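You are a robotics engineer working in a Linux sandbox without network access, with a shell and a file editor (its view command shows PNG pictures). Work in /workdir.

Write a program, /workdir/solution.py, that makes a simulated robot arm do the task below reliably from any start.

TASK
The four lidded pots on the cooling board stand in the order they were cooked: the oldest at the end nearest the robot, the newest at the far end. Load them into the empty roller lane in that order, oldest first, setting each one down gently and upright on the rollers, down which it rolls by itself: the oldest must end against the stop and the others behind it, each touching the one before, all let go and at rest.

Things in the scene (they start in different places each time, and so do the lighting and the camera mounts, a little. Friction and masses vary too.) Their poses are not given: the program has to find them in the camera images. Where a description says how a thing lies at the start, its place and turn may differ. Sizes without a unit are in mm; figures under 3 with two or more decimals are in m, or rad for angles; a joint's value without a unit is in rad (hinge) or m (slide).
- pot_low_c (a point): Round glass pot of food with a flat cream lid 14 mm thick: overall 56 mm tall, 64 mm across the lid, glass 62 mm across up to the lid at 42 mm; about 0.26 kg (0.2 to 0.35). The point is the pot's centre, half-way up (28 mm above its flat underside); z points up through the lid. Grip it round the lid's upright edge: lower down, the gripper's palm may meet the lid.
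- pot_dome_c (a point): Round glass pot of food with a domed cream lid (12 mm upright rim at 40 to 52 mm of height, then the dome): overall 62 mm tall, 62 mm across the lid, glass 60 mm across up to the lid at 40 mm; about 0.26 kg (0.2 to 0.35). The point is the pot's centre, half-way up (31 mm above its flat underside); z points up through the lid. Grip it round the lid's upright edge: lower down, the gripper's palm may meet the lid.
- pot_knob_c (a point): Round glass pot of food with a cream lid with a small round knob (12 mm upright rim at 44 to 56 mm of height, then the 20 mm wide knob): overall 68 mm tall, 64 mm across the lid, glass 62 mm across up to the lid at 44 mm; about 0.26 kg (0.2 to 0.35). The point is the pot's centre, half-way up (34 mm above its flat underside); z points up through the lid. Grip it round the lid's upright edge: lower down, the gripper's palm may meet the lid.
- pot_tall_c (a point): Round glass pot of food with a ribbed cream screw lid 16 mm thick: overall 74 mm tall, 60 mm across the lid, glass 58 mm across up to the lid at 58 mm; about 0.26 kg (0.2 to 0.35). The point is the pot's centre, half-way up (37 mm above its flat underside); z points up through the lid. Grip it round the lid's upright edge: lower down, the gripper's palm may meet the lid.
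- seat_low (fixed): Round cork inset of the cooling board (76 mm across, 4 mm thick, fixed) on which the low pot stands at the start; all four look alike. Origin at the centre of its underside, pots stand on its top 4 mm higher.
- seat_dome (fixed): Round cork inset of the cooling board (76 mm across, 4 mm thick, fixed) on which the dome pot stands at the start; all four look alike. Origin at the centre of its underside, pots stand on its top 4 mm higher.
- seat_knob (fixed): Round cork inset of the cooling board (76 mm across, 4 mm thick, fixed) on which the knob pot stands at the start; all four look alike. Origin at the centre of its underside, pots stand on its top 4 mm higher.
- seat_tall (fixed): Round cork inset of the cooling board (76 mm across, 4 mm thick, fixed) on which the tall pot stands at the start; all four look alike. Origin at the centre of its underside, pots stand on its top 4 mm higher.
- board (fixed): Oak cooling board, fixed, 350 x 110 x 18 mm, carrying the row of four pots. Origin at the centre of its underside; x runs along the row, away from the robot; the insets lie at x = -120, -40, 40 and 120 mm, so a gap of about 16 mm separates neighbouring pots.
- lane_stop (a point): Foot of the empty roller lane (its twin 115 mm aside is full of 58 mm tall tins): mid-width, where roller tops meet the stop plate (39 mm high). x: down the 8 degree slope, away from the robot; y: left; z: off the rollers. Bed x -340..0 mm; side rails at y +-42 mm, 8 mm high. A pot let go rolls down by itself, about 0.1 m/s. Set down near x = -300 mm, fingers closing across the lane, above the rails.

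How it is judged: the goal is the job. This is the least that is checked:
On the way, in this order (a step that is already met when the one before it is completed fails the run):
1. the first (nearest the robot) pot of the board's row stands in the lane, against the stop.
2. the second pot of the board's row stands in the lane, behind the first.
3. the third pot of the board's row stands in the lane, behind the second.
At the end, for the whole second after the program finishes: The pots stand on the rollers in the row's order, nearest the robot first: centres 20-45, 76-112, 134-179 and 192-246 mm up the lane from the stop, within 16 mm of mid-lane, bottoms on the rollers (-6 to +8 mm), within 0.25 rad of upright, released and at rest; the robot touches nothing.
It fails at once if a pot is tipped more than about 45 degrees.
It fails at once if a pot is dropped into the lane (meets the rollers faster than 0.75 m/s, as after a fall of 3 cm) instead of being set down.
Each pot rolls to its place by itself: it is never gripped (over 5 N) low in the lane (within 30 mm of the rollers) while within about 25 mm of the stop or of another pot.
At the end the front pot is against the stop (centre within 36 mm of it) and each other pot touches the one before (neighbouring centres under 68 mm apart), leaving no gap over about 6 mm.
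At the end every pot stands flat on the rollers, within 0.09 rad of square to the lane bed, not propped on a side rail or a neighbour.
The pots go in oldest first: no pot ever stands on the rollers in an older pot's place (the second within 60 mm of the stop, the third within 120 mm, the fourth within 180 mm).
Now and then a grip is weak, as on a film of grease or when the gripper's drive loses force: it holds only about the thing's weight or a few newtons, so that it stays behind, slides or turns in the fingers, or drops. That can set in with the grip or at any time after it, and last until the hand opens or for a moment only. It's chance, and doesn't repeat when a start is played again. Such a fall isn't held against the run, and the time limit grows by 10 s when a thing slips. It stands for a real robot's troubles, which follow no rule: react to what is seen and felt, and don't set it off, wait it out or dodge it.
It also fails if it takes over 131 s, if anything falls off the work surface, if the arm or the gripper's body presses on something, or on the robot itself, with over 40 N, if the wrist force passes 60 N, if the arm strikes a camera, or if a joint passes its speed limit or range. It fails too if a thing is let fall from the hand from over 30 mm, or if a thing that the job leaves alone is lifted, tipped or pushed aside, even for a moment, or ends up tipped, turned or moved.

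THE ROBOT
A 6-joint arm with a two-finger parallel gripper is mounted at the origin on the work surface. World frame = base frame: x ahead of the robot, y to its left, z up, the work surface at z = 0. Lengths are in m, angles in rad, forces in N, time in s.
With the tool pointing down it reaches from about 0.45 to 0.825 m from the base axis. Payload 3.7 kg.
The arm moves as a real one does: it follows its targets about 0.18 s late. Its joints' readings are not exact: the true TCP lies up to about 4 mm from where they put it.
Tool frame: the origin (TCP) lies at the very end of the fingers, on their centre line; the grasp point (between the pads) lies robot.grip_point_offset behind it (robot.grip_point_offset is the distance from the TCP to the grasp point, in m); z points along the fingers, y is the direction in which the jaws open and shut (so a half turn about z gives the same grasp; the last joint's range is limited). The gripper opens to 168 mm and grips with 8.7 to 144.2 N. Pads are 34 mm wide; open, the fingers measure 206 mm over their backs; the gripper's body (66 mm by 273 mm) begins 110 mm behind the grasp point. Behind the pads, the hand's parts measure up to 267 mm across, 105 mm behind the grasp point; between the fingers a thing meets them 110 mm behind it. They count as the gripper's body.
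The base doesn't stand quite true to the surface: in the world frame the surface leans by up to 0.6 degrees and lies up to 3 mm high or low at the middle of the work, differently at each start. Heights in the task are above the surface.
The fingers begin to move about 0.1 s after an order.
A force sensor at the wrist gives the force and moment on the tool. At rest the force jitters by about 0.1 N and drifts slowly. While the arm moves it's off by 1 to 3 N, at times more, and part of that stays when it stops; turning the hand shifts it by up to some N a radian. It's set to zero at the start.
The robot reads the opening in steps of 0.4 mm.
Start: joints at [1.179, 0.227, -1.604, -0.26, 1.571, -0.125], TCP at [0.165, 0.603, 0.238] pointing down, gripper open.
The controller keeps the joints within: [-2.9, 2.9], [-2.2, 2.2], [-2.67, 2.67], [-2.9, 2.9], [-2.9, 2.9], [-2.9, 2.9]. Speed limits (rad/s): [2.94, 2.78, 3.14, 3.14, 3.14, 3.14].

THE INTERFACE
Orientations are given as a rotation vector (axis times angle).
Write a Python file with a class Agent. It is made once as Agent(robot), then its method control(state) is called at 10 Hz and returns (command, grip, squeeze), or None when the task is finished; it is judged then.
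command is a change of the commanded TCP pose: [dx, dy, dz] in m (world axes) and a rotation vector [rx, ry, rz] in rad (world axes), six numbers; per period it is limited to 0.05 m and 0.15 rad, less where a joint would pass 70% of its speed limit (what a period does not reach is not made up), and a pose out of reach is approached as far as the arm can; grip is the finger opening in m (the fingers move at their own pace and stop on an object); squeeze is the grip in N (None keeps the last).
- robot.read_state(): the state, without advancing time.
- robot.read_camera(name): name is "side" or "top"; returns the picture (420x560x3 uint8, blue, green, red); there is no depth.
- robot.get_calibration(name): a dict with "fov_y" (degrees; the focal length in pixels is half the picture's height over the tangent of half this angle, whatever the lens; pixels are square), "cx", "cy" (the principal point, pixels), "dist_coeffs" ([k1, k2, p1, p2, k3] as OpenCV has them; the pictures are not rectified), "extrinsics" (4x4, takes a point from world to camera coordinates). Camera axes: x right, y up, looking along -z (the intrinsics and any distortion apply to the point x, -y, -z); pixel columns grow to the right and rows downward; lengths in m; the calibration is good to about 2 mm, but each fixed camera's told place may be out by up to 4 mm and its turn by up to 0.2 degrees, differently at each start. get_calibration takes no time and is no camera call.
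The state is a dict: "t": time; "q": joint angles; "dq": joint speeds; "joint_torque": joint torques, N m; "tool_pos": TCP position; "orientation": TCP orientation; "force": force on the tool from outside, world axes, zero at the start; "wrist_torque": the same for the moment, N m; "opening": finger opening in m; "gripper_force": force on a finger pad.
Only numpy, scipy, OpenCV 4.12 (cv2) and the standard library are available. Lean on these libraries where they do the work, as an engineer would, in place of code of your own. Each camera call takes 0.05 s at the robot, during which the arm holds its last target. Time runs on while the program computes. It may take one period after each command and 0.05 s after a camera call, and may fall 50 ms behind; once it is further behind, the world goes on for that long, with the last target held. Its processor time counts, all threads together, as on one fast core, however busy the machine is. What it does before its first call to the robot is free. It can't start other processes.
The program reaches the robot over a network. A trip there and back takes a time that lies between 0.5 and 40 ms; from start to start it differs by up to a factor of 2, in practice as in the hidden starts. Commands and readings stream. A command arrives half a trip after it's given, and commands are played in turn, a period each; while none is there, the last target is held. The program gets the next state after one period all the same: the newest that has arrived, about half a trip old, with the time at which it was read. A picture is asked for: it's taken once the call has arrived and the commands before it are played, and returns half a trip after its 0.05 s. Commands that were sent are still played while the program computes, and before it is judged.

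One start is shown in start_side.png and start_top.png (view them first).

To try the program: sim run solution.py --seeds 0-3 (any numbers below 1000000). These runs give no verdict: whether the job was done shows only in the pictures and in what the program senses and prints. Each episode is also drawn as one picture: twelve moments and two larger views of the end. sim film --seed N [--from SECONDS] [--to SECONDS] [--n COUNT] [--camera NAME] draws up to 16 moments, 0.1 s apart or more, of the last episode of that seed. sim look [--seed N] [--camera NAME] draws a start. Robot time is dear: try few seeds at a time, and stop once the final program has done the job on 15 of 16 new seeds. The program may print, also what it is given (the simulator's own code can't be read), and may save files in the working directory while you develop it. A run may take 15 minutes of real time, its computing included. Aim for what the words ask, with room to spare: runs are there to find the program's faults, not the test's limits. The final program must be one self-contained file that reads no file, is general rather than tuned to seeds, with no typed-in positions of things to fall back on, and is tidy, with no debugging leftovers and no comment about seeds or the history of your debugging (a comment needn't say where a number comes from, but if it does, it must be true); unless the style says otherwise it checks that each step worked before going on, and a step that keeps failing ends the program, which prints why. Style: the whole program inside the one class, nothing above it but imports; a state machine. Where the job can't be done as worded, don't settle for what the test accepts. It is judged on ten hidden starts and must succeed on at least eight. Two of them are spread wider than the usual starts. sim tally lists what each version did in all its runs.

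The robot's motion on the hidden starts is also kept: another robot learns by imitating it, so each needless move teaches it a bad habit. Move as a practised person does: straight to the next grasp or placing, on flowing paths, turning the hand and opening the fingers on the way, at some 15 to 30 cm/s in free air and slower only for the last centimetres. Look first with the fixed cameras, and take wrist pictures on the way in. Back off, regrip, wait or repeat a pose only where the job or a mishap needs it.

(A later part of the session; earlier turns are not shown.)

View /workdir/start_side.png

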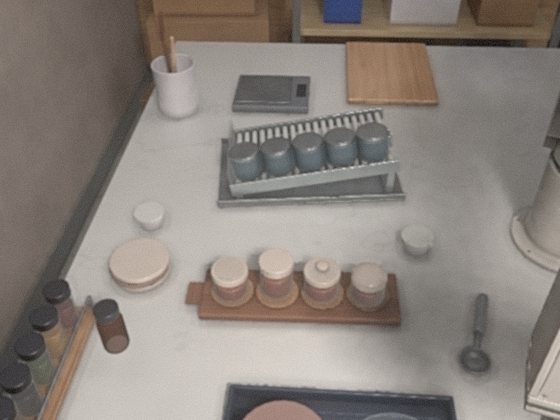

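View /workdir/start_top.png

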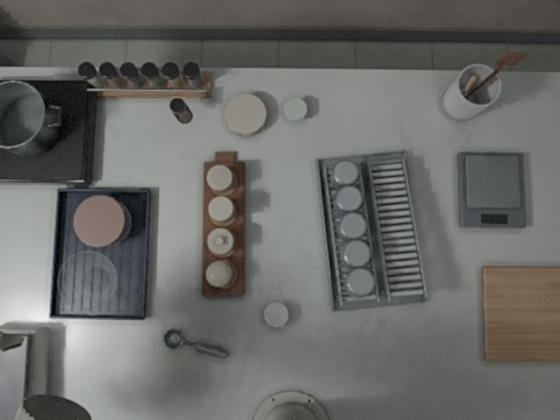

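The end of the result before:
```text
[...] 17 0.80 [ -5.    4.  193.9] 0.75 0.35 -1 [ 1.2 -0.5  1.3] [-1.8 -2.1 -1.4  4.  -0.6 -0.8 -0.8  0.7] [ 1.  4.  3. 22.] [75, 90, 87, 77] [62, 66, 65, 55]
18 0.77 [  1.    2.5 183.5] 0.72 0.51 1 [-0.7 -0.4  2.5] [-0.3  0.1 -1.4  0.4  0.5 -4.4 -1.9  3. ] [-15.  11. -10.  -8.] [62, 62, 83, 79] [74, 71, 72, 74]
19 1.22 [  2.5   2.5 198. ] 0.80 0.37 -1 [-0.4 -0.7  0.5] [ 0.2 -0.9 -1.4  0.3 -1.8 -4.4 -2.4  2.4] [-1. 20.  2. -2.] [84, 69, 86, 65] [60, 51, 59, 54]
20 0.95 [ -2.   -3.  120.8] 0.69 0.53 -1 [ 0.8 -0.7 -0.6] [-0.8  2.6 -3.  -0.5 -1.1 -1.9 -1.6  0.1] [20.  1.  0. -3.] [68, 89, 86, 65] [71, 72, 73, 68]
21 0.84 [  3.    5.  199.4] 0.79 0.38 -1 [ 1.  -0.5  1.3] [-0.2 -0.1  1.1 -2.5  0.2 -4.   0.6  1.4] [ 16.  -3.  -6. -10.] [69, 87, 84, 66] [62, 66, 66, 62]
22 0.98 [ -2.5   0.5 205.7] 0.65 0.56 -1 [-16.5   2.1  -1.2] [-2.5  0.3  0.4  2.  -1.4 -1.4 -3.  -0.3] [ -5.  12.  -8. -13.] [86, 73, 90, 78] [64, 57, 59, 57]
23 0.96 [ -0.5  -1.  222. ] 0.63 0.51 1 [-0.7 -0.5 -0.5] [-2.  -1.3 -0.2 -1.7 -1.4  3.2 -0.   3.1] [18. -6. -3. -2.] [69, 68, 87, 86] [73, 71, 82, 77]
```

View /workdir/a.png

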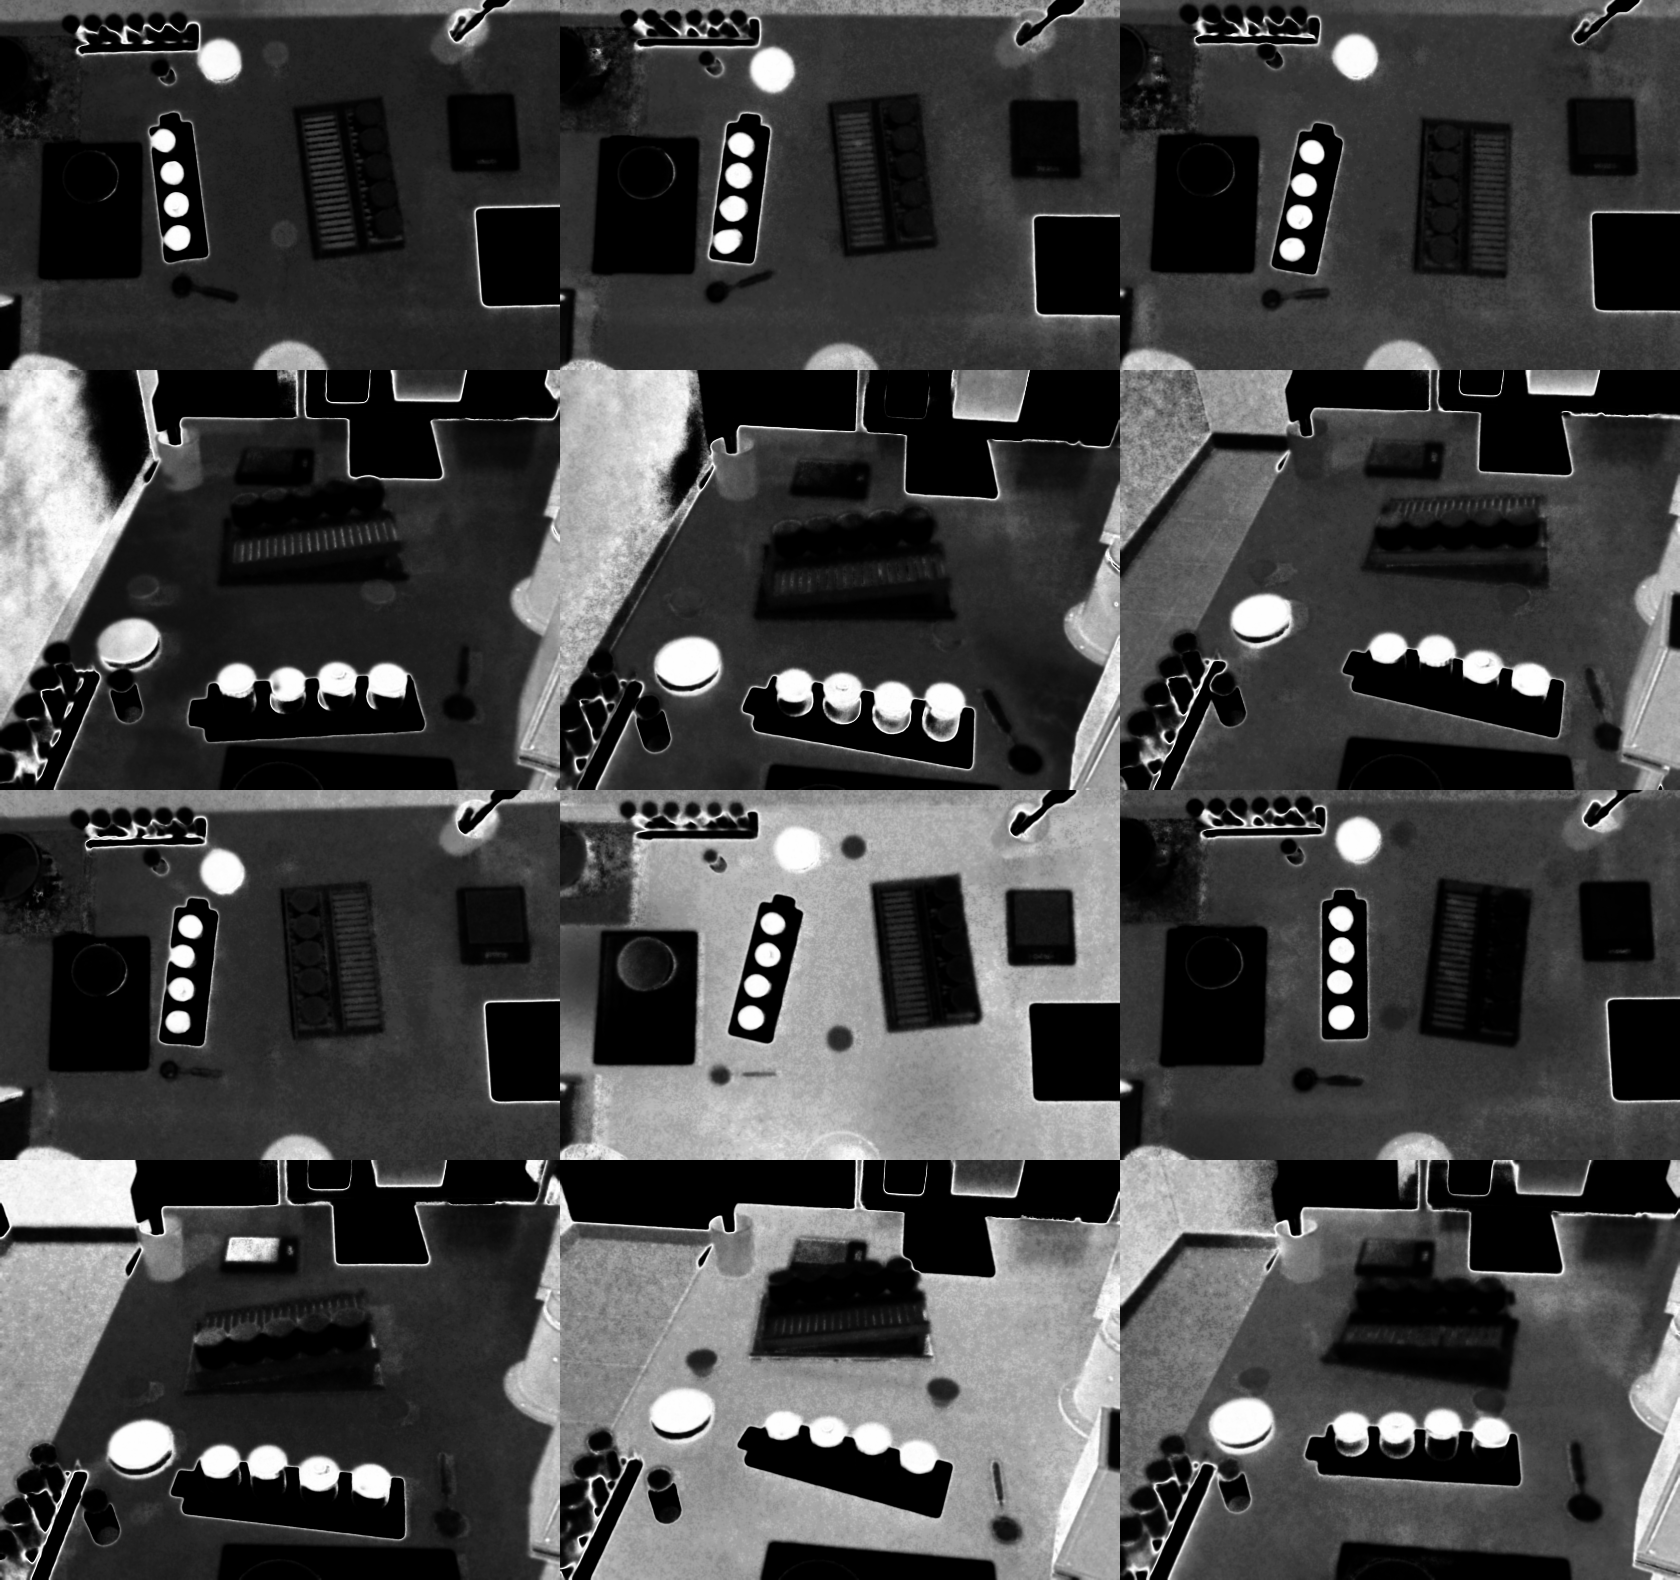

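```bash
cd /workdir; mkdir -p logs; cat > wrap.txt <<'E'

import pickle as _p, os as _o, time as _t
_Base = Agent
class _Rb:
    def __init__(s, r, L): s.r=r; s.L=L; s.grip_point_offset=r.grip_point_offset; s.t=0
    def read_camera(s,n):
        i=s.r.read_camera(n); s.L['img'].append((s.t,n,i)); return i
    def get_calibration(s,n):
        c=s.r.get_calibration(n); s.L['cal_'+n]=c; return c
class Agent(_Base):
    def __init__(s, r):
        s.L={'img':[],'log':[]}; s.fn='/workdir/logs/%d_%d.pkl'%(_t.time(),_o.getpid()); s.ev=[]
        _Base.__init__(s,_Rb(r,s.L))
    def enter(s,st,*a):
        s.ev.append('%s@%.1f'%(st.__name__ if st else None,s.now['t'])); _Base.enter(s,st,*a)
    def control(s, st):
        s.robot.t=st['t']
        out=_Base.control(s,st)
        s.L['log'].append(dict(st,name=s.state.__name__ if s.state else 'end',target=s.target.copy(),turn=s.turn.as_rotvec(),grip=s.grip,placed=s.placed))
        if out is None:
            for k in('lane','board','pots','tin_side'): s.L[k]=getattr(s,k,None)
            for n in('top','side'): s.robot.read_camera(n)
            _p.dump(s.L,open(s.fn,'wb')); print(s.fn,' '.join(s.ev))
        return out
E
cat > show.py <<'E'
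import pickle,sys,numpy as np
np.set_printoptions(precision=1,suppress=True,linewidth=200)
L=pickle.load(open(sys.argv[1],'rb'));a,b=map(float,sys.argv[2:4])
for l in L['log']:
  if a<=l['t']<=b: print('%.2f %-8s'%(l['t'],l['name']),l['tool_pos']*1e3,(l['target']-l['tool_pos'])*1e3,'F',l['force'],'M',l['wrist_torque']*100,'o %.1f g %.1f'%(l['opening']*1e3,l['gripper_force']),'q3 %.2f'%l['q'][2])
E
cat solution.py wrap.txt > dev.py; sim run dev.py --seeds 1
```

```text
seed 1: ran (32.6 s, 0.13 s of it while the program computed)
  peaks (forces smoothed over 0.04 s; joint_speed as a share of its limit): {'wrist_N': 15.98, 'joint_speed': 0.35}
  printed:
    /workdir/logs/1799224247_6343.pkl approach@0.0 close@2.6 carry@3.1 lower@5.5 release@6.9 approach@7.2 close@9.7 carry@10.2 lower@12.6 release@14.0 approach@14.3 close@16.9 carry@17.4 lower@19.9 release@21.2 approach@21.5 close@24.2 carry@24.8 lower@27.5 release@28.8 leave@29.1 None@31.1
seed 1 drawn, picture: /workdir/pics/film_25_1.png
1 run
```

View /workdir/pics/film_25_1.png

```bash
cd /workdir; python3 show.py logs/*.pkl 0 15
```

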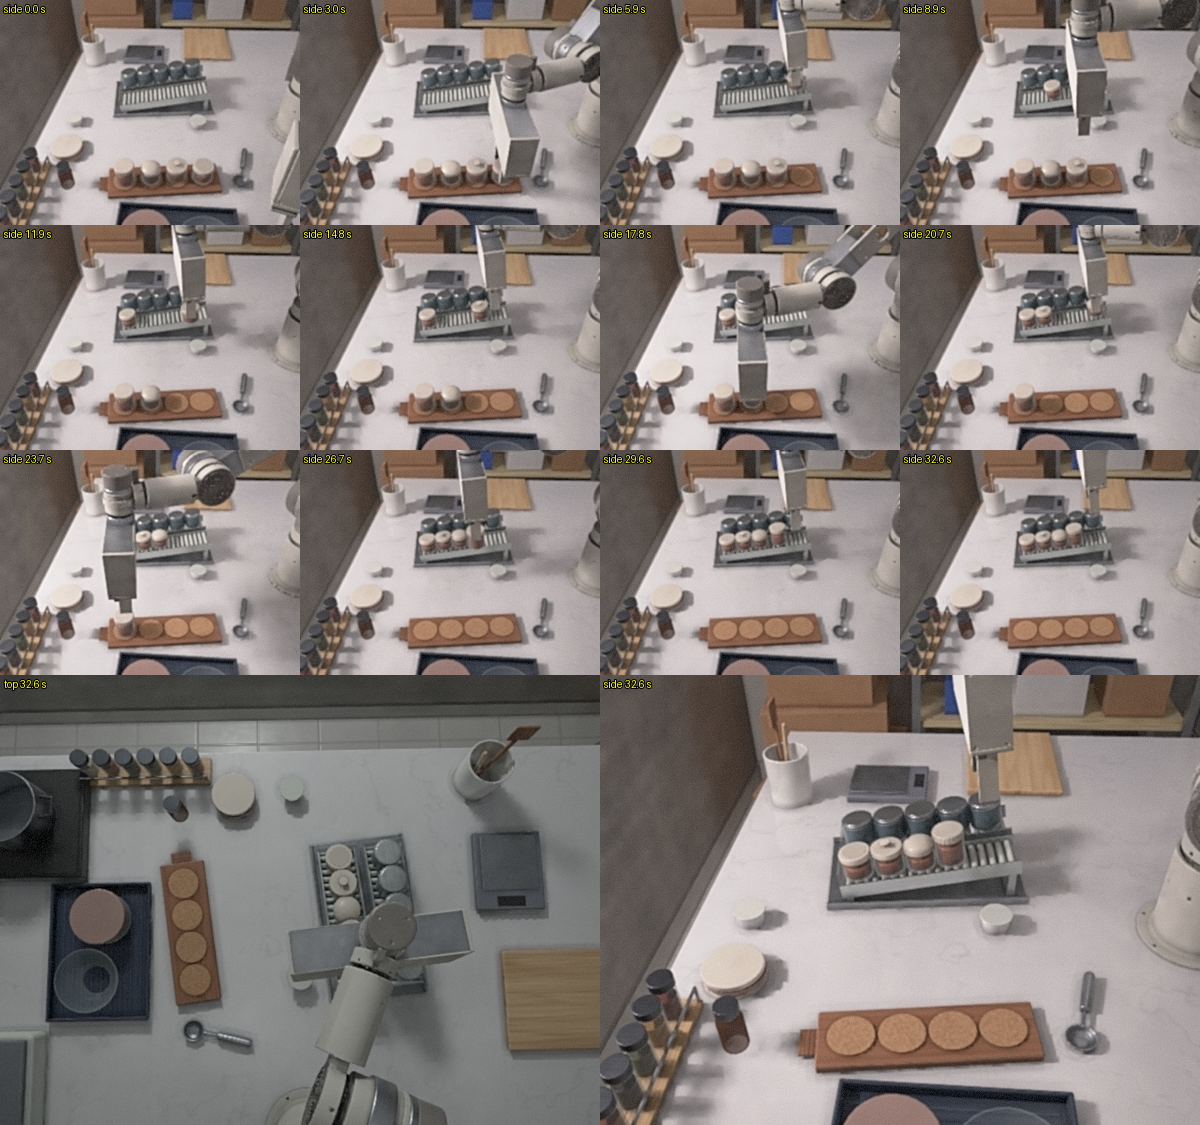

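```text
0.00 approach [164.6 602.4 237.6] [ 1.8 -3.1 -0.4] F [0. 0. 0.] M [0.9 0.6 0.3] o 167.9 g 0.0 q3 -1.60
0.40 approach [164.6 602.4 237.6] [  6.8 -11.3  -1.6] F [ 0.2  0.  -0.1] M [ 0.1  0.6 -0. ] o 167.9 g 0.0 q3 -1.60
0.50 approach [164.8 601.9 237.3] [ 15.  -24.7  -3.5] F [-0.4  1.3  0.6] M [10.1  5.3  0.6] o 163.8 g 0.0 q3 -1.61
0.60 approach [166.8 598.2 236.4] [ 24.8 -40.6  -5.8] F [-0.6  1.6 -0.2] M [12.3 10.4 -0.6] o 150.0 g 0.0 q3 -1.62
0.70 approach [171.9 589.7 235.2] [ 33.4 -55.1  -8.8] F [-0.6  1.3 -1.2] M [13.4  9.6  1.8] o 134.6 g 0.0 q3 -1.65
0.80 approach [180.4 576.2 233.6] [ 38.8 -64.5 -11.7] F [-1.   0.7  0.3] M [13.9  8.   0.6] o 118.9 g 0.0 q3 -1.69
0.90 approach [191.8 557.9 230.9] [ 41.2 -69.1 -14.1] F [-0.5  1.6  0.2] M [9.2 5.6 0.1] o 103.2 g 0.0 q3 -1.74
1.00 approach [205.  536.5 227.6] [ 41.6 -70.5 -16.3] F [-0.3 -0.2  1.6] M [3.3 1.7 1.3] o 95.0 g 0.0 q3 -1.80
1.10 approach [218.9 514.1 223.6] [ 41.4 -70.7 -18.6] F [-1.7  0.3 -0.1] M [-1.   1.1  0.3] o 94.2 g 0.0 q3 -1.86
1.20 approach [232.7 491.4 218.9] [ 41.2 -70.6 -20.8] F [-0.2  0.2 -0.5] M [-1.1 -0.6  0.8] o 93.9 g 0.0 q3 -1.92
1.30 approach [246.4 468.7 213.3] [ 40.9 -70.1 -23.1] F [-1.   0.1  2.3] M [ 0.5 -0.4  1.4] o 93.9 g 0.0 q3 -1.97
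1.40 approach [260.1 446.1 207.1] [ 40.4 -69.5 -25.8] F [ 0.6  0.5 -0.5] M [-2.8  0.2  0.5] o 93.9 g 0.0 q3 -2.02
1.50 approach [273.6 423.6 200.2] [ 39.9 -68.7 -29.2] F [-0.7 -0.1 -0.3] M [-1.6  1.5  1.1] o 93.9 g 0.0 q3 -2.07
1.60 approach [287.1 401.4 192.4] [ 39.  -67.4 -33.3] F [-1.9  2.2 -1.4] M [-2.4  0.9 -0. ] o 93.9 g 0.0 q3 -2.12
1.70 approach [300.4 379.6 183.6] [ 37.6 -65.4 -38.5] F [-2.3 -1.  -0.4] M [-2.9  1.1  0.7] o 93.9 g 0.0 q3 -2.17
1.80 approach [313.5 358.2 173.5] [ 34.6 -60.6 -43.6] F [-2.3  1.1  2. ] M [-3.4  1.8 -0.6] o 93.9 g 0.0 q3 -2.21
1.90 approach [326.2 337.5 161.8] [ 29.4 -52.5 -47.6] F [-0.6  0.2  1.9] M [-4.1  0.5  0.1] o 93.9 g 0.0 q3 -2.25
2.00 approach [338.2 318.3 148.8] [ 22.5 -41.8 -49.8] F [-1.  -0.2 -0.2] M [-8.2 -2.7 -1.4] o 93.9 g 0.0 q3 -2.29
2.10 approach [348.3 301.6 134.1] [ 15.5 -30.2 -48.6] F [-1.  -0.4 -0.1] M [-11.   -3.5  -0.3] o 93.9 g 0.0 q3 -2.33
2.20 approach [355.8 288.5 118.5] [  9.4 -19.5 -44.2] F [ 0.1  0.2 -1.5] M [-10.6  -4.8  -1.9] o 93.9 g 0.0 q3 -2.36
2.30 approach [360.9 279.3 103.3] [  4.9 -11.1 -37.2] F [ 0.  -0.2  0.1] M [-10.9  -3.2  -0.1] o 93.9 g 0.0 q3 -2.39
2.40 approach [363.8 273.4  89.5] [  2.1  -5.4 -28.3] F [-0.9 -1.1  0.7] M [-7.6 -3.2 -0.1] o 93.9 g 0.0 q3 -2.41
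2.50 approach [365.1 270.1  77.9] [  0.8  -2.2 -18.4] F [-1.   0.3 -0.6] M [-4.3 -1.2 -1.3] o 93.9 g 0.0 q3 -2.43
2.60 close    [365.5 268.5  69.2] [ 0.4 -0.6 -9.7] F [-1.9  0.5 -0.6] M [-2.4  1.1 -1. ] o 93.9 g 0.0 q3 -2.44
2.70 close    [365.5 268.   63.9] [ 0.3 -0.1 -4.4] F [-1.7 -0.3 -0.3] M [-1.6  1.2  0.3] o 93.9 g 0.0 q3 -2.44
2.80 close    [365.9 268.2  61.8] [-0.  -0.3 -2.3] F [-1.9  0.3 -0.3] M [-1.2  1.3 -0. ] o 93.9 g 0.0 q3 -2.44
2.90 close    [366.4 268.4  61.6] [-0.6 -0.5 -2.1] F [-2.   0.3 -0.1] M [ 1.   1.3 -1. ] o 89.8 g 0.0 q3 -2.44
3.00 close    [366.7 268.5  61.6] [-0.8 -0.6 -2.1] F [-2.2  0.2  0.2] M [-0.2  2.2 -0. ] o 75.9 g 0.0 q3 -2.44
3.10 carry    [366.7 268.4  61.4] [-0.9 -0.5  2.2] F [-4.1  0.7  5.1] M [18.9 56.6 -0.5] o 63.6 g 25.0 q3 -2.44
3.20 carry    [366.9 268.4  61.4] [-1.  -0.8 11.7] F [-4.6 -0.7  9.4] M [-35.2  80.5  -0.7] o 63.6 g 25.0 q3 -2.44
3.30 carry    [366.2 268.1  61.4] [-0.2 -1.6 28.4] F [-0.7  0.9  1.5] M [ 25.9 -30.1  -1.7] o 63.6 g 25.0 q3 -2.44
3.40 carry    [363.8 266.9  63.4] [ 2.4 -4.  49.8] F [-2.  -0.6 -4.3] M [-3.   6.6  0. ] o 63.6 g 25.0 q3 -2.44
3.50 carry    [363.5 266.7  72.7] [  3.3 -12.   66.6] F [-2.1  0.7 -4.9] M [6.6 1.8 0.2] o 63.6 g 25.0 q3 -2.43
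3.60 carry    [363.8 265.5  88.7] [  3.8 -25.5  73.3] F [-1.9  0.4 -5.8] M [10.8  2.3 -0.5] o 63.6 g 25.0 q3 -2.41
3.70 carry    [365.1 261.9 110.9] [  3.9 -42.3  65.5] F [-2.1  0.8 -4.8] M [16.9  1.7 -0.4] o 63.6 g 25.0 q3 -2.38
3.80 carry    [366.9 254.1 136.1] [  3.6 -60.6  46.1] F [-0.6  1.6 -1.8] M [23.8 -0.   0.3] o 63.6 g 25.0 q3 -2.35
3.90 carry    [368.9 240.5 158.6] [  3.4 -74.4  23.8] F [-3.   1.9 -1.3] M [20.9 -1.4 -0.5] o 63.6 g 25.0 q3 -2.32
4.00 carry    [370.6 220.6 173.7] [  3.5 -82.    8.6] F [-2.3  2.  -1.3] M [18.1 -1.9  0.2] o 63.6 g 25.0 q3 -2.30
4.10 carry    [372.2 196.  181.1] [  3.6 -84.8   1.2] F [-2.5  0.9 -1.5] M [ 7.4 -3.6 -0.2] o 63.6 g 25.0 q3 -2.30
4.20 carry    [374.2 169.5 184. ] [  3.3 -85.7  -1.7] F [-1.9 -0.3 -1.5] M [  4.3 -11.8  -0.5] o 63.6 g 25.0 q3 -2.30
4.30 carry    [375.6 142.2 184.2] [  3.6 -85.9  -2. ] F [-0.3  0.3 -2.6] M [  3.5 -13.7   0.3] o 63.6 g 25.0 q3 -2.31
4.40 carry    [377.3 114.8 184.2] [  3.7 -85.8  -2. ] F [-1.6  0.9  0.3] M [  3.8 -25.    0. ] o 63.6 g 25.0 q3 -2.31
4.50 carry    [378.3  87.3 183.3] [  4.4 -85.8  -1.1] F [-1.8  1.  -1.5] M [  4.8 -20.6  -0.4] o 63.6 g 25.0 q3 -2.31
4.60 carry    [379.9  59.9 183.1] [  4.6 -85.9  -1. ] F [-0.3 -0.4 -1.2] M [  5.6 -27.6  -0.8] o 63.6 g 25.0 q3 -2.30
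4.70 carry    [381.9  32.5 183.7] [  4.2 -85.   -1.5] F [-0.3 -1.3 -3.4] M [  6.3 -29.2  -0.4] o 63.6 g 25.0 q3 -2.29
4.80 carry    [383.7   5.2 183.8] [  3.9 -80.9  -1.7] F [-1.6  0.1 -1.4] M [  6.2 -35.4   0.7] o 63.6 g 25.0 q3 -2.28
4.90 carry    [385.4 -22.  183.7] [  2.9 -73.   -6. ] F [-1.7  0.4 -2.4] M [  4.5 -39.2  -0.2] o 63.6 g 25.0 q3 -2.27
5.00 carry    [386.6 -47.8 183.4] [  0.9 -59.4 -16.7] F [-2.5 -1.3 -0.8] M [ -2.6 -41.5   0.9] o 63.6 g 25.0 q3 -2.25
5.10 carry    [387.6 -71.  181.9] [ -1.5 -41.5 -27.3] F [-1.1 -0.1 -1.4] M [ -6.  -44.5   2.7] o 63.6 g 25.0 q3 -2.24
5.20 carry    [388.6 -90.  177.4] [ -3.7 -24.2 -32.4] F [-1.4 -1.  -0.7] M [-13.9 -46.6   4.2] o 63.6 g 25.0 q3 -2.24
5.30 carry    [ 388.3 -103.   168.6] [ -4.3 -11.8 -30. ] F [-1.7 -2.1 -0.9] M [-14.6 -49.1   3.1] o 63.6 g 25.0 q3 -2.25
5.40 carry    [ 386.5 -109.5  157.5] [ -3.   -5.4 -22.1] F [-1.9 -1.5 -3. ] M [ -5.9 -47.9   1.4] o 63.6 g 25.0 q3 -2.28
5.50 lower    [ 385.  -112.3  148.1] [ -1.6  -2.6 -13.9] F [-1.7 -0.9 -2.8] M [  0.5 -47.2   1. ] o 63.6 g 25.0 q3 -2.30
5.60 lower    [ 384.2 -113.3  141.7] [-1.  -1.6 -8.6] F [-2.2  0.7 -3.2] M [  5.  -46.4   0.4] o 63.6 g 25.0 q3 -2.31
5.70 lower    [ 383.9 -113.7  138. ] [-0.9 -1.2 -6.2] F [-1.9 -0.  -2.8] M [  6.5 -47.   -1.5] o 63.6 g 25.0 q3 -2.32
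5.80 lower    [ 384.  -114.1  136.2] [-1.1 -0.9 -5.6] F [-1.3 -0.1 -2.2] M [  7.3 -45.5  -1.2] o 63.6 g 25.0 q3 -2.32
5.90 lower    [ 383.9 -114.3  134.9] [-1.1 -0.7 -5.4] F [-1.9  0.5 -2.1] M [  6.9 -46.1  -0.1] o 63.6 g 25.0 q3 -2.33
6.00 lower    [ 383.6 -114.4  133.4] [-1.  -0.6 -5.1] F [-2.5 -0.3 -1.8] M [  7.7 -44.7  -1.8] o 63.6 g 25.0 q3 -2.33
6.10 lower    [ 383.3 -114.5  132. ] [-0.9 -0.6 -4.9] F [-1.6  0.4 -2. ] M [  7.9 -46.2  -1. ] o 63.6 g 25.0 q3 -2.33
6.20 lower    [ 383.  -114.5  130.6] [-0.8 -0.5 -4.7] F [-2.1  0.6 -2. ] M [  7.1 -46.7  -0. ] o 63.6 g 25.0 q3 -2.34
6.30 lower    [ 382.8 -114.6  129.4] [-0.8 -0.5 -4.7] F [-1.8  0.3 -2.5] M [  8.7 -46.9   0.1] o 63.6 g 25.0 q3 -2.34
6.40 lower    [ 382.6 -114.6  128.2] [-0.7 -0.5 -4.6] F [-2.   0.5 -1.8] M [  6.4 -45.6  -0.6] o 63.6 g 25.0 q3 -2.34
6.50 lower    [ 382.5 -114.6  126.9] [-0.7 -0.5 -4.6] F [-1.2 -0.1 -2.3] M [  6.9 -47.8  -1.4] o 63.6 g 25.0 q3 -2.35
6.60 lower    [ 382.3 -114.6  125.7] [-0.7 -0.5 -4.6] F [-1.1  0.4 -2.4] M [  8.2 -47.6  -0.2] o 63.6 g 25.0 q3 -2.35
6.70 lower    [ 382.1 -114.6  124.5] [-0.7 -0.5 -4.6] F [-2.  -0.3 -1.7] M [  6.8 -47.1  -0.7] o 63.6 g 25.0 q3 -2.35
6.80 lower    [ 381.9 -114.7  123.4] [-0.7 -0.5 -4.6] F [-1.5  0.4 -2.6] M [  6.2 -47.8   0.2] o 63.6 g 25.0 q3 -2.35
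6.90 release  [ 381.9 -114.7  122.2] [0. 0. 0.] F [-1.4  1.3  3.7] M [ 47.9 -28.2  -6.1] o 63.6 g 25.0 q3 -2.36
7.00 release  [ 382.7 -115.1  122. ] [-0.9  0.4  0.2] F [-0.1  2.9 11.7] M [109.7 -16.  -15.2] o 63.6 g 25.0 q3 -2.36
7.10 release  [ 382.3 -115.   121.6] [-0.4  0.3  0.6] F [-1.4 -0.   1.2] M [  2.8 -41.2   0.6] o 67.7 g 0.0 q3 -2.36
7.20 approach [ 381.  -114.4  121.2] [ 1.3 -0.2  4.5] F [-2.2  0.2 -0.5] M [  7.6 -34.   -0.2] o 81.5 g 0.0 q3 -2.36
7.30 approach [ 381.4 -114.6  122.1] [ 2.5  1.1 13.3] F [-1.7 -0.4 -0.1] M [  4.3 -38.1  -0.2] o 92.4 g 0.0 q3 -2.36
7.40 approach [ 381.5 -114.4  123.4] [ 5.2  5.6 27.9] F [-1.6 -0.4 -0.4] M [  2.8 -37.8  -0.1] o 93.9 g 0.0 q3 -2.35
7.50 approach [ 381.8 -113.8  127.5] [ 9.3 18.1 42. ] F [-1.9 -0.3 -0.6] M [  3.3 -37.3   0.6] o 93.9 g 0.0 q3 -2.34
7.60 approach [ 383.5 -112.2  137.1] [12.6 38.8 45.6] F [-2.  -0.6 -1.7] M [ -2.9 -36.4   1.4] o 93.9 g 0.0 q3 -2.32
7.70 approach [ 386.8 -106.9  151.8] [13.8 59.6 37.5] F [-2.2 -2.4  0. ] M [-13.6 -33.5   0.6] o 93.9 g 0.0 q3 -2.29
7.80 approach [391.9 -94.5 168.2] [12.9 74.3 23. ] F [-2.8 -2.3  2.6] M [-15.9 -32.6   2.6] o 93.9 g 0.0 q3 -2.25
7.90 approach [397.4 -74.6 181.3] [11.2 81.6  9.7] F [-2.  -1.   1.9] M [ -7.8 -34.2   1.5] o 93.9 g 0.0 q3 -2.22
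8.00 approach [402.2 -49.8 188.9] [10.2 84.   2. ] F [-2.3  0.3  1.9] M [  0.2 -32.5  -0.6] o 93.9 g 0.0 q3 -2.20
8.10 approach [406.2 -23.2 191.9] [10.1 84.5 -1.1] F [-1.9  0.2  1.6] M [  3.4 -39.6  -0.3] o 93.9 g 0.0 q3 -2.20
8.20 approach [409.5   4.  192.7] [10.6 84.5 -2. ] F [-1.6  2.  -0.9] M [  5.7 -27.7   0.3] o 93.9 g 0.0 q3 -2.20
8.30 approach [413.4  31.1 193.2] [10.6 84.6 -2.5] F [-2.7  1.7  1.3] M [  5.9 -25.   -1.5] o 93.9 g 0.0 q3 -2.19
8.40 approach [417.2  58.2 193.1] [10.6 84.6 -2.6] F [-0.5 -0.2  0.9] M [  4.5 -23.4  -0.4] o 93.9 g 0.0 q3 -2.19
8.50 approach [421.   85.4 193.1] [10.7 84.7 -2.7] F [-1.5  0.1 -0.7] M [  4.1 -19.3   0.3] o 93.9 g 0.0 q3 -2.18
8.60 approach [424.9 112.5 193. ] [10.7 84.6 -4.6] F [-2.5  1.8 -1. ] M [  4.2 -16.9  -0.1] o 93.9 g 0.0 q3 -2.17
8.70 approach [428.7 139.7 192.9] [ 10.4  83.  -13.6] F [-1.4 -0.3 -1. ] M [  3.5 -13.3  -2.3] o 93.9 g 0.0 q3 -2.16
8.80 approach [432.7 166.9 192.5] [  9.4  76.7 -30.3] F [-1.2 -0.8  0.3] M [ 3.6 -9.3 -0.5] o 93.9 g 0.0 q3 -2.14
8.90 approach [437.  193.8 189.6] [  7.   63.2 -48.6] F [-2.7 -0.8 -0.3] M [ 5.1 -8.  -2. ] o 93.9 g 0.0 q3 -2.13
9.00 approach [440.9 219.  180.9] [  4.2  45.4 -60.4] F [-1.8  0.3  1.1] M [13.2 -6.7 -0.6] o 93.9 g 0.0 q3 -2.12
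9.10 approach [444.2 240.1 165.9] [  1.4  28.1 -63.5] F [-1.6  0.7  1.3] M [19.4 -8.  -1.4] o 93.9 g 0.0 q3 -2.12
9.20 approach [445.5 254.8 145.9] [  0.3  15.3 -58.5] F [-0.6  1.9  1.3] M [17.5 -1.8 -0.1] o 93.9 g 0.0 q3 -2.14
9.30 approach [446.  263.3 125.4] [ -0.    7.6 -49.7] F [-0.8  1.7 -0.4] M [11.5  0.7  0. ] o 93.9 g 0.0 q3 -2.16
9.40 approach [446.4 267.9 107.2] [ -0.4   3.2 -39.8] F [-2.2  1.2 -1.5] M [ 6.8 -0.3  0.6] o 93.9 g 0.0 q3 -2.18
9.50 approach [446.6 270.3  91.9] [ -0.6   0.9 -28.9] F [-1.9  0.4 -1.1] M [ 2.1 -0.1 -0.5] o 93.9 g 0.0 q3 -2.19
9.60 approach [446.7 271.3  79.9] [ -0.6  -0.1 -19.4] F [-1.9  1.  -0.2] M [ 2.6  1.1 -0.1] o 93.9 g 0.0 q3 -2.20
9.70 close    [446.6 271.7  71.2] [ -0.6  -0.5 -10.7] F [-1.3  0.2 -0.2] M [1.8 1.4 0.8] o 93.9 g 0.0 q3 -2.21
9.80 close    [446.7 271.8  66.1] [-0.7 -0.6 -5.6] F [-2.  -0.4  0.5] M [ 0.4  0.8 -2.2] o 93.9 g 0.0 q3 -2.22
9.90 close    [446.7 271.8  63.5] [-0.6 -0.5 -3. ] F [-2.1  0.  -0.7] M [ 0.9  2.4 -0.4] o 93.9 g 0.0 q3 -2.22
10.00 close    [446.8 271.9  62.8] [-0.7 -0.6 -2.3] F [-1.7  0.1 -0.5] M [-0.1  3.1 -0.5] o 89.8 g 0.0 q3 -2.22
10.10 close    [446.9 271.9  62.7] [-0.8 -0.7 -2.2] F [-1.6  0.  -0.1] M [ 0.7  0.8 -0.7] o 75.9 g 0.0 q3 -2.22
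10.20 carry    [446.9 271.8  62.5] [-0.8 -0.6  2.1] F [-2.8  0.2  4.1] M [16.5 47.2 -0.6] o 63.6 g 25.0 q3 -2.22
10.30 carry    [447.  271.8  62.4] [-1.  -0.9 11.9] F [-3.9 -1.4  7.6] M [-40.1  71.   -1.3] o 63.6 g 25.0 q3 -2.22
10.40 carry    [446.4 271.6  62.5] [-0.5 -1.8 29. ] F [0.5 0.7 1.5] M [ 23.6 -38.8  -1.5] o 63.6 g 25.0 q3 -2.22
10.50 carry    [443.8 270.5  64.4] [ 1.5 -4.5 50.9] F [-1.5  0.1 -5.7] M [-2.   8.5  1.1] o 63.6 g 25.0 q3 -2.22
10.60 carry    [443.5 270.4  74. ] [  0.5 -12.9  67.5] F [-0.1  0.6 -5.4] M [ 6.7 -0.9 -0.5] o 63.6 g 25.0 q3 -2.21
10.70 carry    [443.5 269.1  90.6] [ -1.7 -26.7  73.5] F [-2.   0.5 -4.1] M [13.1  0.4  0. ] o 63.6 g 25.0 q3 -2.20
10.80 carry    [443.6 265.3 113. ] [ -4.8 -43.7  65. ] F [-2.8  2.9 -4.7] M [17.8 -1.2 -1.9] o 63.6 g 25.0 q3 -2.17
10.90 carry    [443.5 257.2 138.3] [ -8.5 -61.9  45.1] F [-1.6  2.4 -1.4] M [23.4 -4.  -0.6] o 63.6 g 25.0 q3 -2.15
11.00 carry    [442.4 243.  160.6] [-11.4 -75.3  22.8] F [-1.5  0.3 -0.6] M [22.8 -4.5 -1. ] o 63.6 g 25.0 q3 -2.13
11.10 carry    [440.2 222.8 175.7] [-13.1 -82.6   7.6] F [-2.4  1.2 -0.4] M [19.5 -1.5 -0.5] o 63.6 g 25.0 q3 -2.13
11.20 carry    [437.3 198.1 183.4] [-14.2 -85.3  -0.1] F [-2.   1.1 -0.5] M [  8.7 -11.   -0.9] o 63.6 g 25.0 q3 -2.14
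11.30 carry    [433.  171.2 185.1] [-13.9 -86.   -1.8] F [-2.4  1.7 -2.2] M [  2.6 -10.7   0.1] o 63.6 g 25.0 q3 -2.16
11.40 carry    [428.8 143.8 185.3] [-13.7 -86.1  -2. ] F [-0.9 -0.3 -4.9] M [  3.5 -15.1  -0.2] o 63.6 g 25.0 q3 -2.18
11.50 carry    [424.9 116.3 185.3] [-13.7 -86.   -2.1] F [-2.  -0.2 -3.6] M [  4.1 -20.1   0.5] o 63.6 g 25.0 q3 -2.20
11.60 carry    [421.   88.8 185.4] [-13.8 -86.   -2.2] F [-3.4  0.4 -3.5] M [  5.9 -25.    0. ] o 63.6 g 25.0 q3 -2.21
11.70 carry    [417.1  61.3 185.4] [-13.9 -86.   -2.2] F [-2.5  0.3 -4.6] M [  5.8 -28.6   0.2] o 63.6 g 25.0 q3 -2.21
11.80 carry    [413.2  33.8 185.3] [-13.9 -85.3  -2.2] F [-1.   1.2 -2.9] M [  5.5 -32.3   0.4] o 63.6 g 25.0 q3 -2.22
11.90 carry    [409.3   6.4 185.3] [-13.5 -81.5  -2.2] F [-2.1  0.9 -0.9] M [  5.7 -36.   -0.1] o 63.6 g 25.0 q3 -2.22
12.00 carry    [405.  -20.9 184.7] [-12.5 -73.8  -5.7] F [ 0.2 -1.5 -3.6] M [  2.5 -40.8   0.3] o 63.6 g 25.0 q3 -2.22
12.10 carry    [400.6 -46.9 184.2] [-11.5 -60.1 -16.2] F [ 0.2  0.8 -5.3] M [ -0.8 -39.8   1.5] o 63.6 g 25.0 q3 -2.22
12.20 carry    [397.1 -70.4 183.5] [-10.3 -41.9 -27.6] F [-2.7  0.3 -2.4] M [ -1.8 -30.1   1.1] o 63.6 g 25.0 q3 -2.22
12.30 carry    [394.7 -89.9 179.8] [ -9.5 -24.3 -33.7] F [-0.2 -1.7 -0.3] M [-18.1 -49.9   3.8] o 63.6 g 25.0 q3 -2.22
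12.40 carry    [ 391.2 -102.8  170.4] [ -7.  -12.  -30.8] F [-1.1 -2.1 -1.3] M [-15.2 -46.5   3.2] o 63.6 g 25.0 q3 -2.24
12.50 carry    [ 388.  -109.4  159.2] [ -4.3  -5.5 -22.8] F [-2.5 -0.7 -1.9] M [ -4.9 -47.2   1. ] o 63.6 g 25.0 q3 -2.27
12.60 lower    [ 385.8 -112.2  149.7] [ -2.3  -2.8 -14.5] F [-1.9  0.2 -3.1] M [  0.7 -48.6   2.2] o 63.6 g 25.0 q3 -2.29
12.70 lower    [ 384.7 -113.2  143. ] [-1.3 -1.7 -8.9] F [-2.  -0.1 -2.5] M [  5.6 -48.6   0.1] o 63.6 g 25.0 q3 -2.31
12.80 lower    [ 384.2 -113.6  139.1] [-1.  -1.3 -6.3] F [-1.6  0.1 -3.5] M [  8.6 -48.3   0.2] o 63.6 g 25.0 q3 -2.32
12.90 lower    [ 384.1 -114.   137.2] [-1.1 -1.  -5.6] F [-0.6  0.5 -3. ] M [  8.1 -49.   -0.5] o 63.6 g 25.0 q3 -2.32
13.00 lower    [ 384.  -114.2  135.8] [-1.2 -0.8 -5.4] F [-1.3 -0.6 -2.4] M [  6.3 -49.6  -0.9] o 63.6 g 25.0 q3 -2.33
13.10 lower    [ 383.7 -114.4  134.4] [-1.  -0.6 -5.1] F [-1.7  0.4 -2.7] M [  7.8 -48.8  -0.4] o 63.6 g 25.0 q3 -2.33
13.20 lower    [ 383.4 -114.4  133. ] [-0.9 -0.6 -4.9] F [-1.9  0.  -2.4] M [  8.7 -49.3  -0.1] o 63.6 g 25.0 q3 -2.33
13.30 lower    [ 383.2 -114.5  131.6] [-0.8 -0.5 -4.7] F [-1.3  0.7 -2.5] M [  7.4 -49.5   0.1] o 63.6 g 25.0 q3 -2.34
13.40 lower    [ 383.  -114.5  130.4] [-0.8 -0.5 -4.7] F [-1.3 -0.2 -2.6] M [  7.2 -50.2  -0.3] o 63.6 g 25.0 q3 -2.34
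13.50 lower    [ 382.8 -114.6  129.1] [-0.7 -0.5 -4.6] F [-1.6  0.4 -2.5] M [  7.6 -49.1  -0.9] o 63.6 g 25.0 q3 -2.34
13.60 lower    [ 382.6 -114.6  127.9] [-0.7 -0.5 -4.6] F [-1.4 -0.1 -2.9] M [  7.9 -49.7  -0.2] o 63.6 g 25.0 q3 -2.34
13.70 lower    [ 382.4 -114.6  126.7] [-0.7 -0.5 -4.6] F [-1.6  0.2 -3.3] M [  8.3 -48.7   0.7] o 63.6 g 25.0 q3 -2.35
13.80 lower    [ 382.3 -114.6  125.5] [-0.7 -0.5 -4.6] F [-1.1 -0.  -3.3] M [  6.9 -48.8  -0.4] o 63.6 g 25.0 q3 -2.35
13.90 lower    [ 382.1 -114.6  124.3] [-0.7 -0.5 -4.6] F [-1.5  0.4 -3.2] M [  7.4 -48.6   0.2] o 63.6 g 25.0 q3 -2.35
14.00 release  [ 382.7 -114.9  123.8] [0. 0. 0.] F [-0.6  2.   7.1] M [ 84.6 -26.7 -10.7] o 63.6 g 25.0 q3 -2.35
14.10 release  [ 383.6 -115.1  123.6] [-0.9  0.1  0.2] F [-0.3  4.3 15.9] M [146.   -7.1 -20.2] o 63.6 g 25.0 q3 -2.36
14.20 release  [ 382.7 -115.1  123. ] [-0.   0.1  0.8] F [-1.1  0.4  1.1] M [  5.2 -34.   -0. ] o 67.7 g 0.0 q3 -2.36
14.30 approach [ 381.7 -114.6  122.7] [ 1.4 -0.2  4.5] F [-1.8  0.2 -0.1] M [  7.4 -33.4  -0.4] o 81.5 g 0.0 q3 -2.35
14.40 approach [ 382.3 -114.9  123.7] [ 2.6  1.2 13.5] F [-1.7  0.1  0.4] M [  3.8 -38.3  -0.4] o 92.4 g 0.0 q3 -2.35
14.50 approach [ 382.3 -114.7  125. ] [ 6.3  5.9 28. ] F [-2.   0.7 -1.3] M [  4.3 -38.3   0.2] o 93.9 g 0.0 q3 -2.35
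14.60 approach [ 382.7 -114.1  129.1] [12.7 18.6 41.6] F [-1.2  0.4 -1.9] M [  3.  -35.8  -0. ] o 93.9 g 0.0 q3 -2.34
14.70 approach [ 384.8 -112.5  138.9] [19.7 39.  44.8] F [-1.3 -1.1 -1.4] M [ -6.1 -33.3   1. ] o 93.9 g 0.0 q3 -2.31
14.80 approach [ 389.4 -107.   153.6] [24.3 58.6 36.6] F [-1.4 -1.8 -0.5] M [-13.8 -30.2   2.3] o 93.9 g 0.0 q3 -2.28
14.90 approach [396.9 -94.7 169.9] [25.7 72.3 22.4] F [-1.6 -2.6  1.1] M [-14.3 -29.7   2.4] o 93.9 g 0.0 q3 -2.23
15.00 approach [406.  -75.1 182.8] [25.3 78.9  9.4] F [-0.7 -2.   2.9] M [ -5.  -31.6   0.2] o 93.9 g 0.0 q3 -2.20
```

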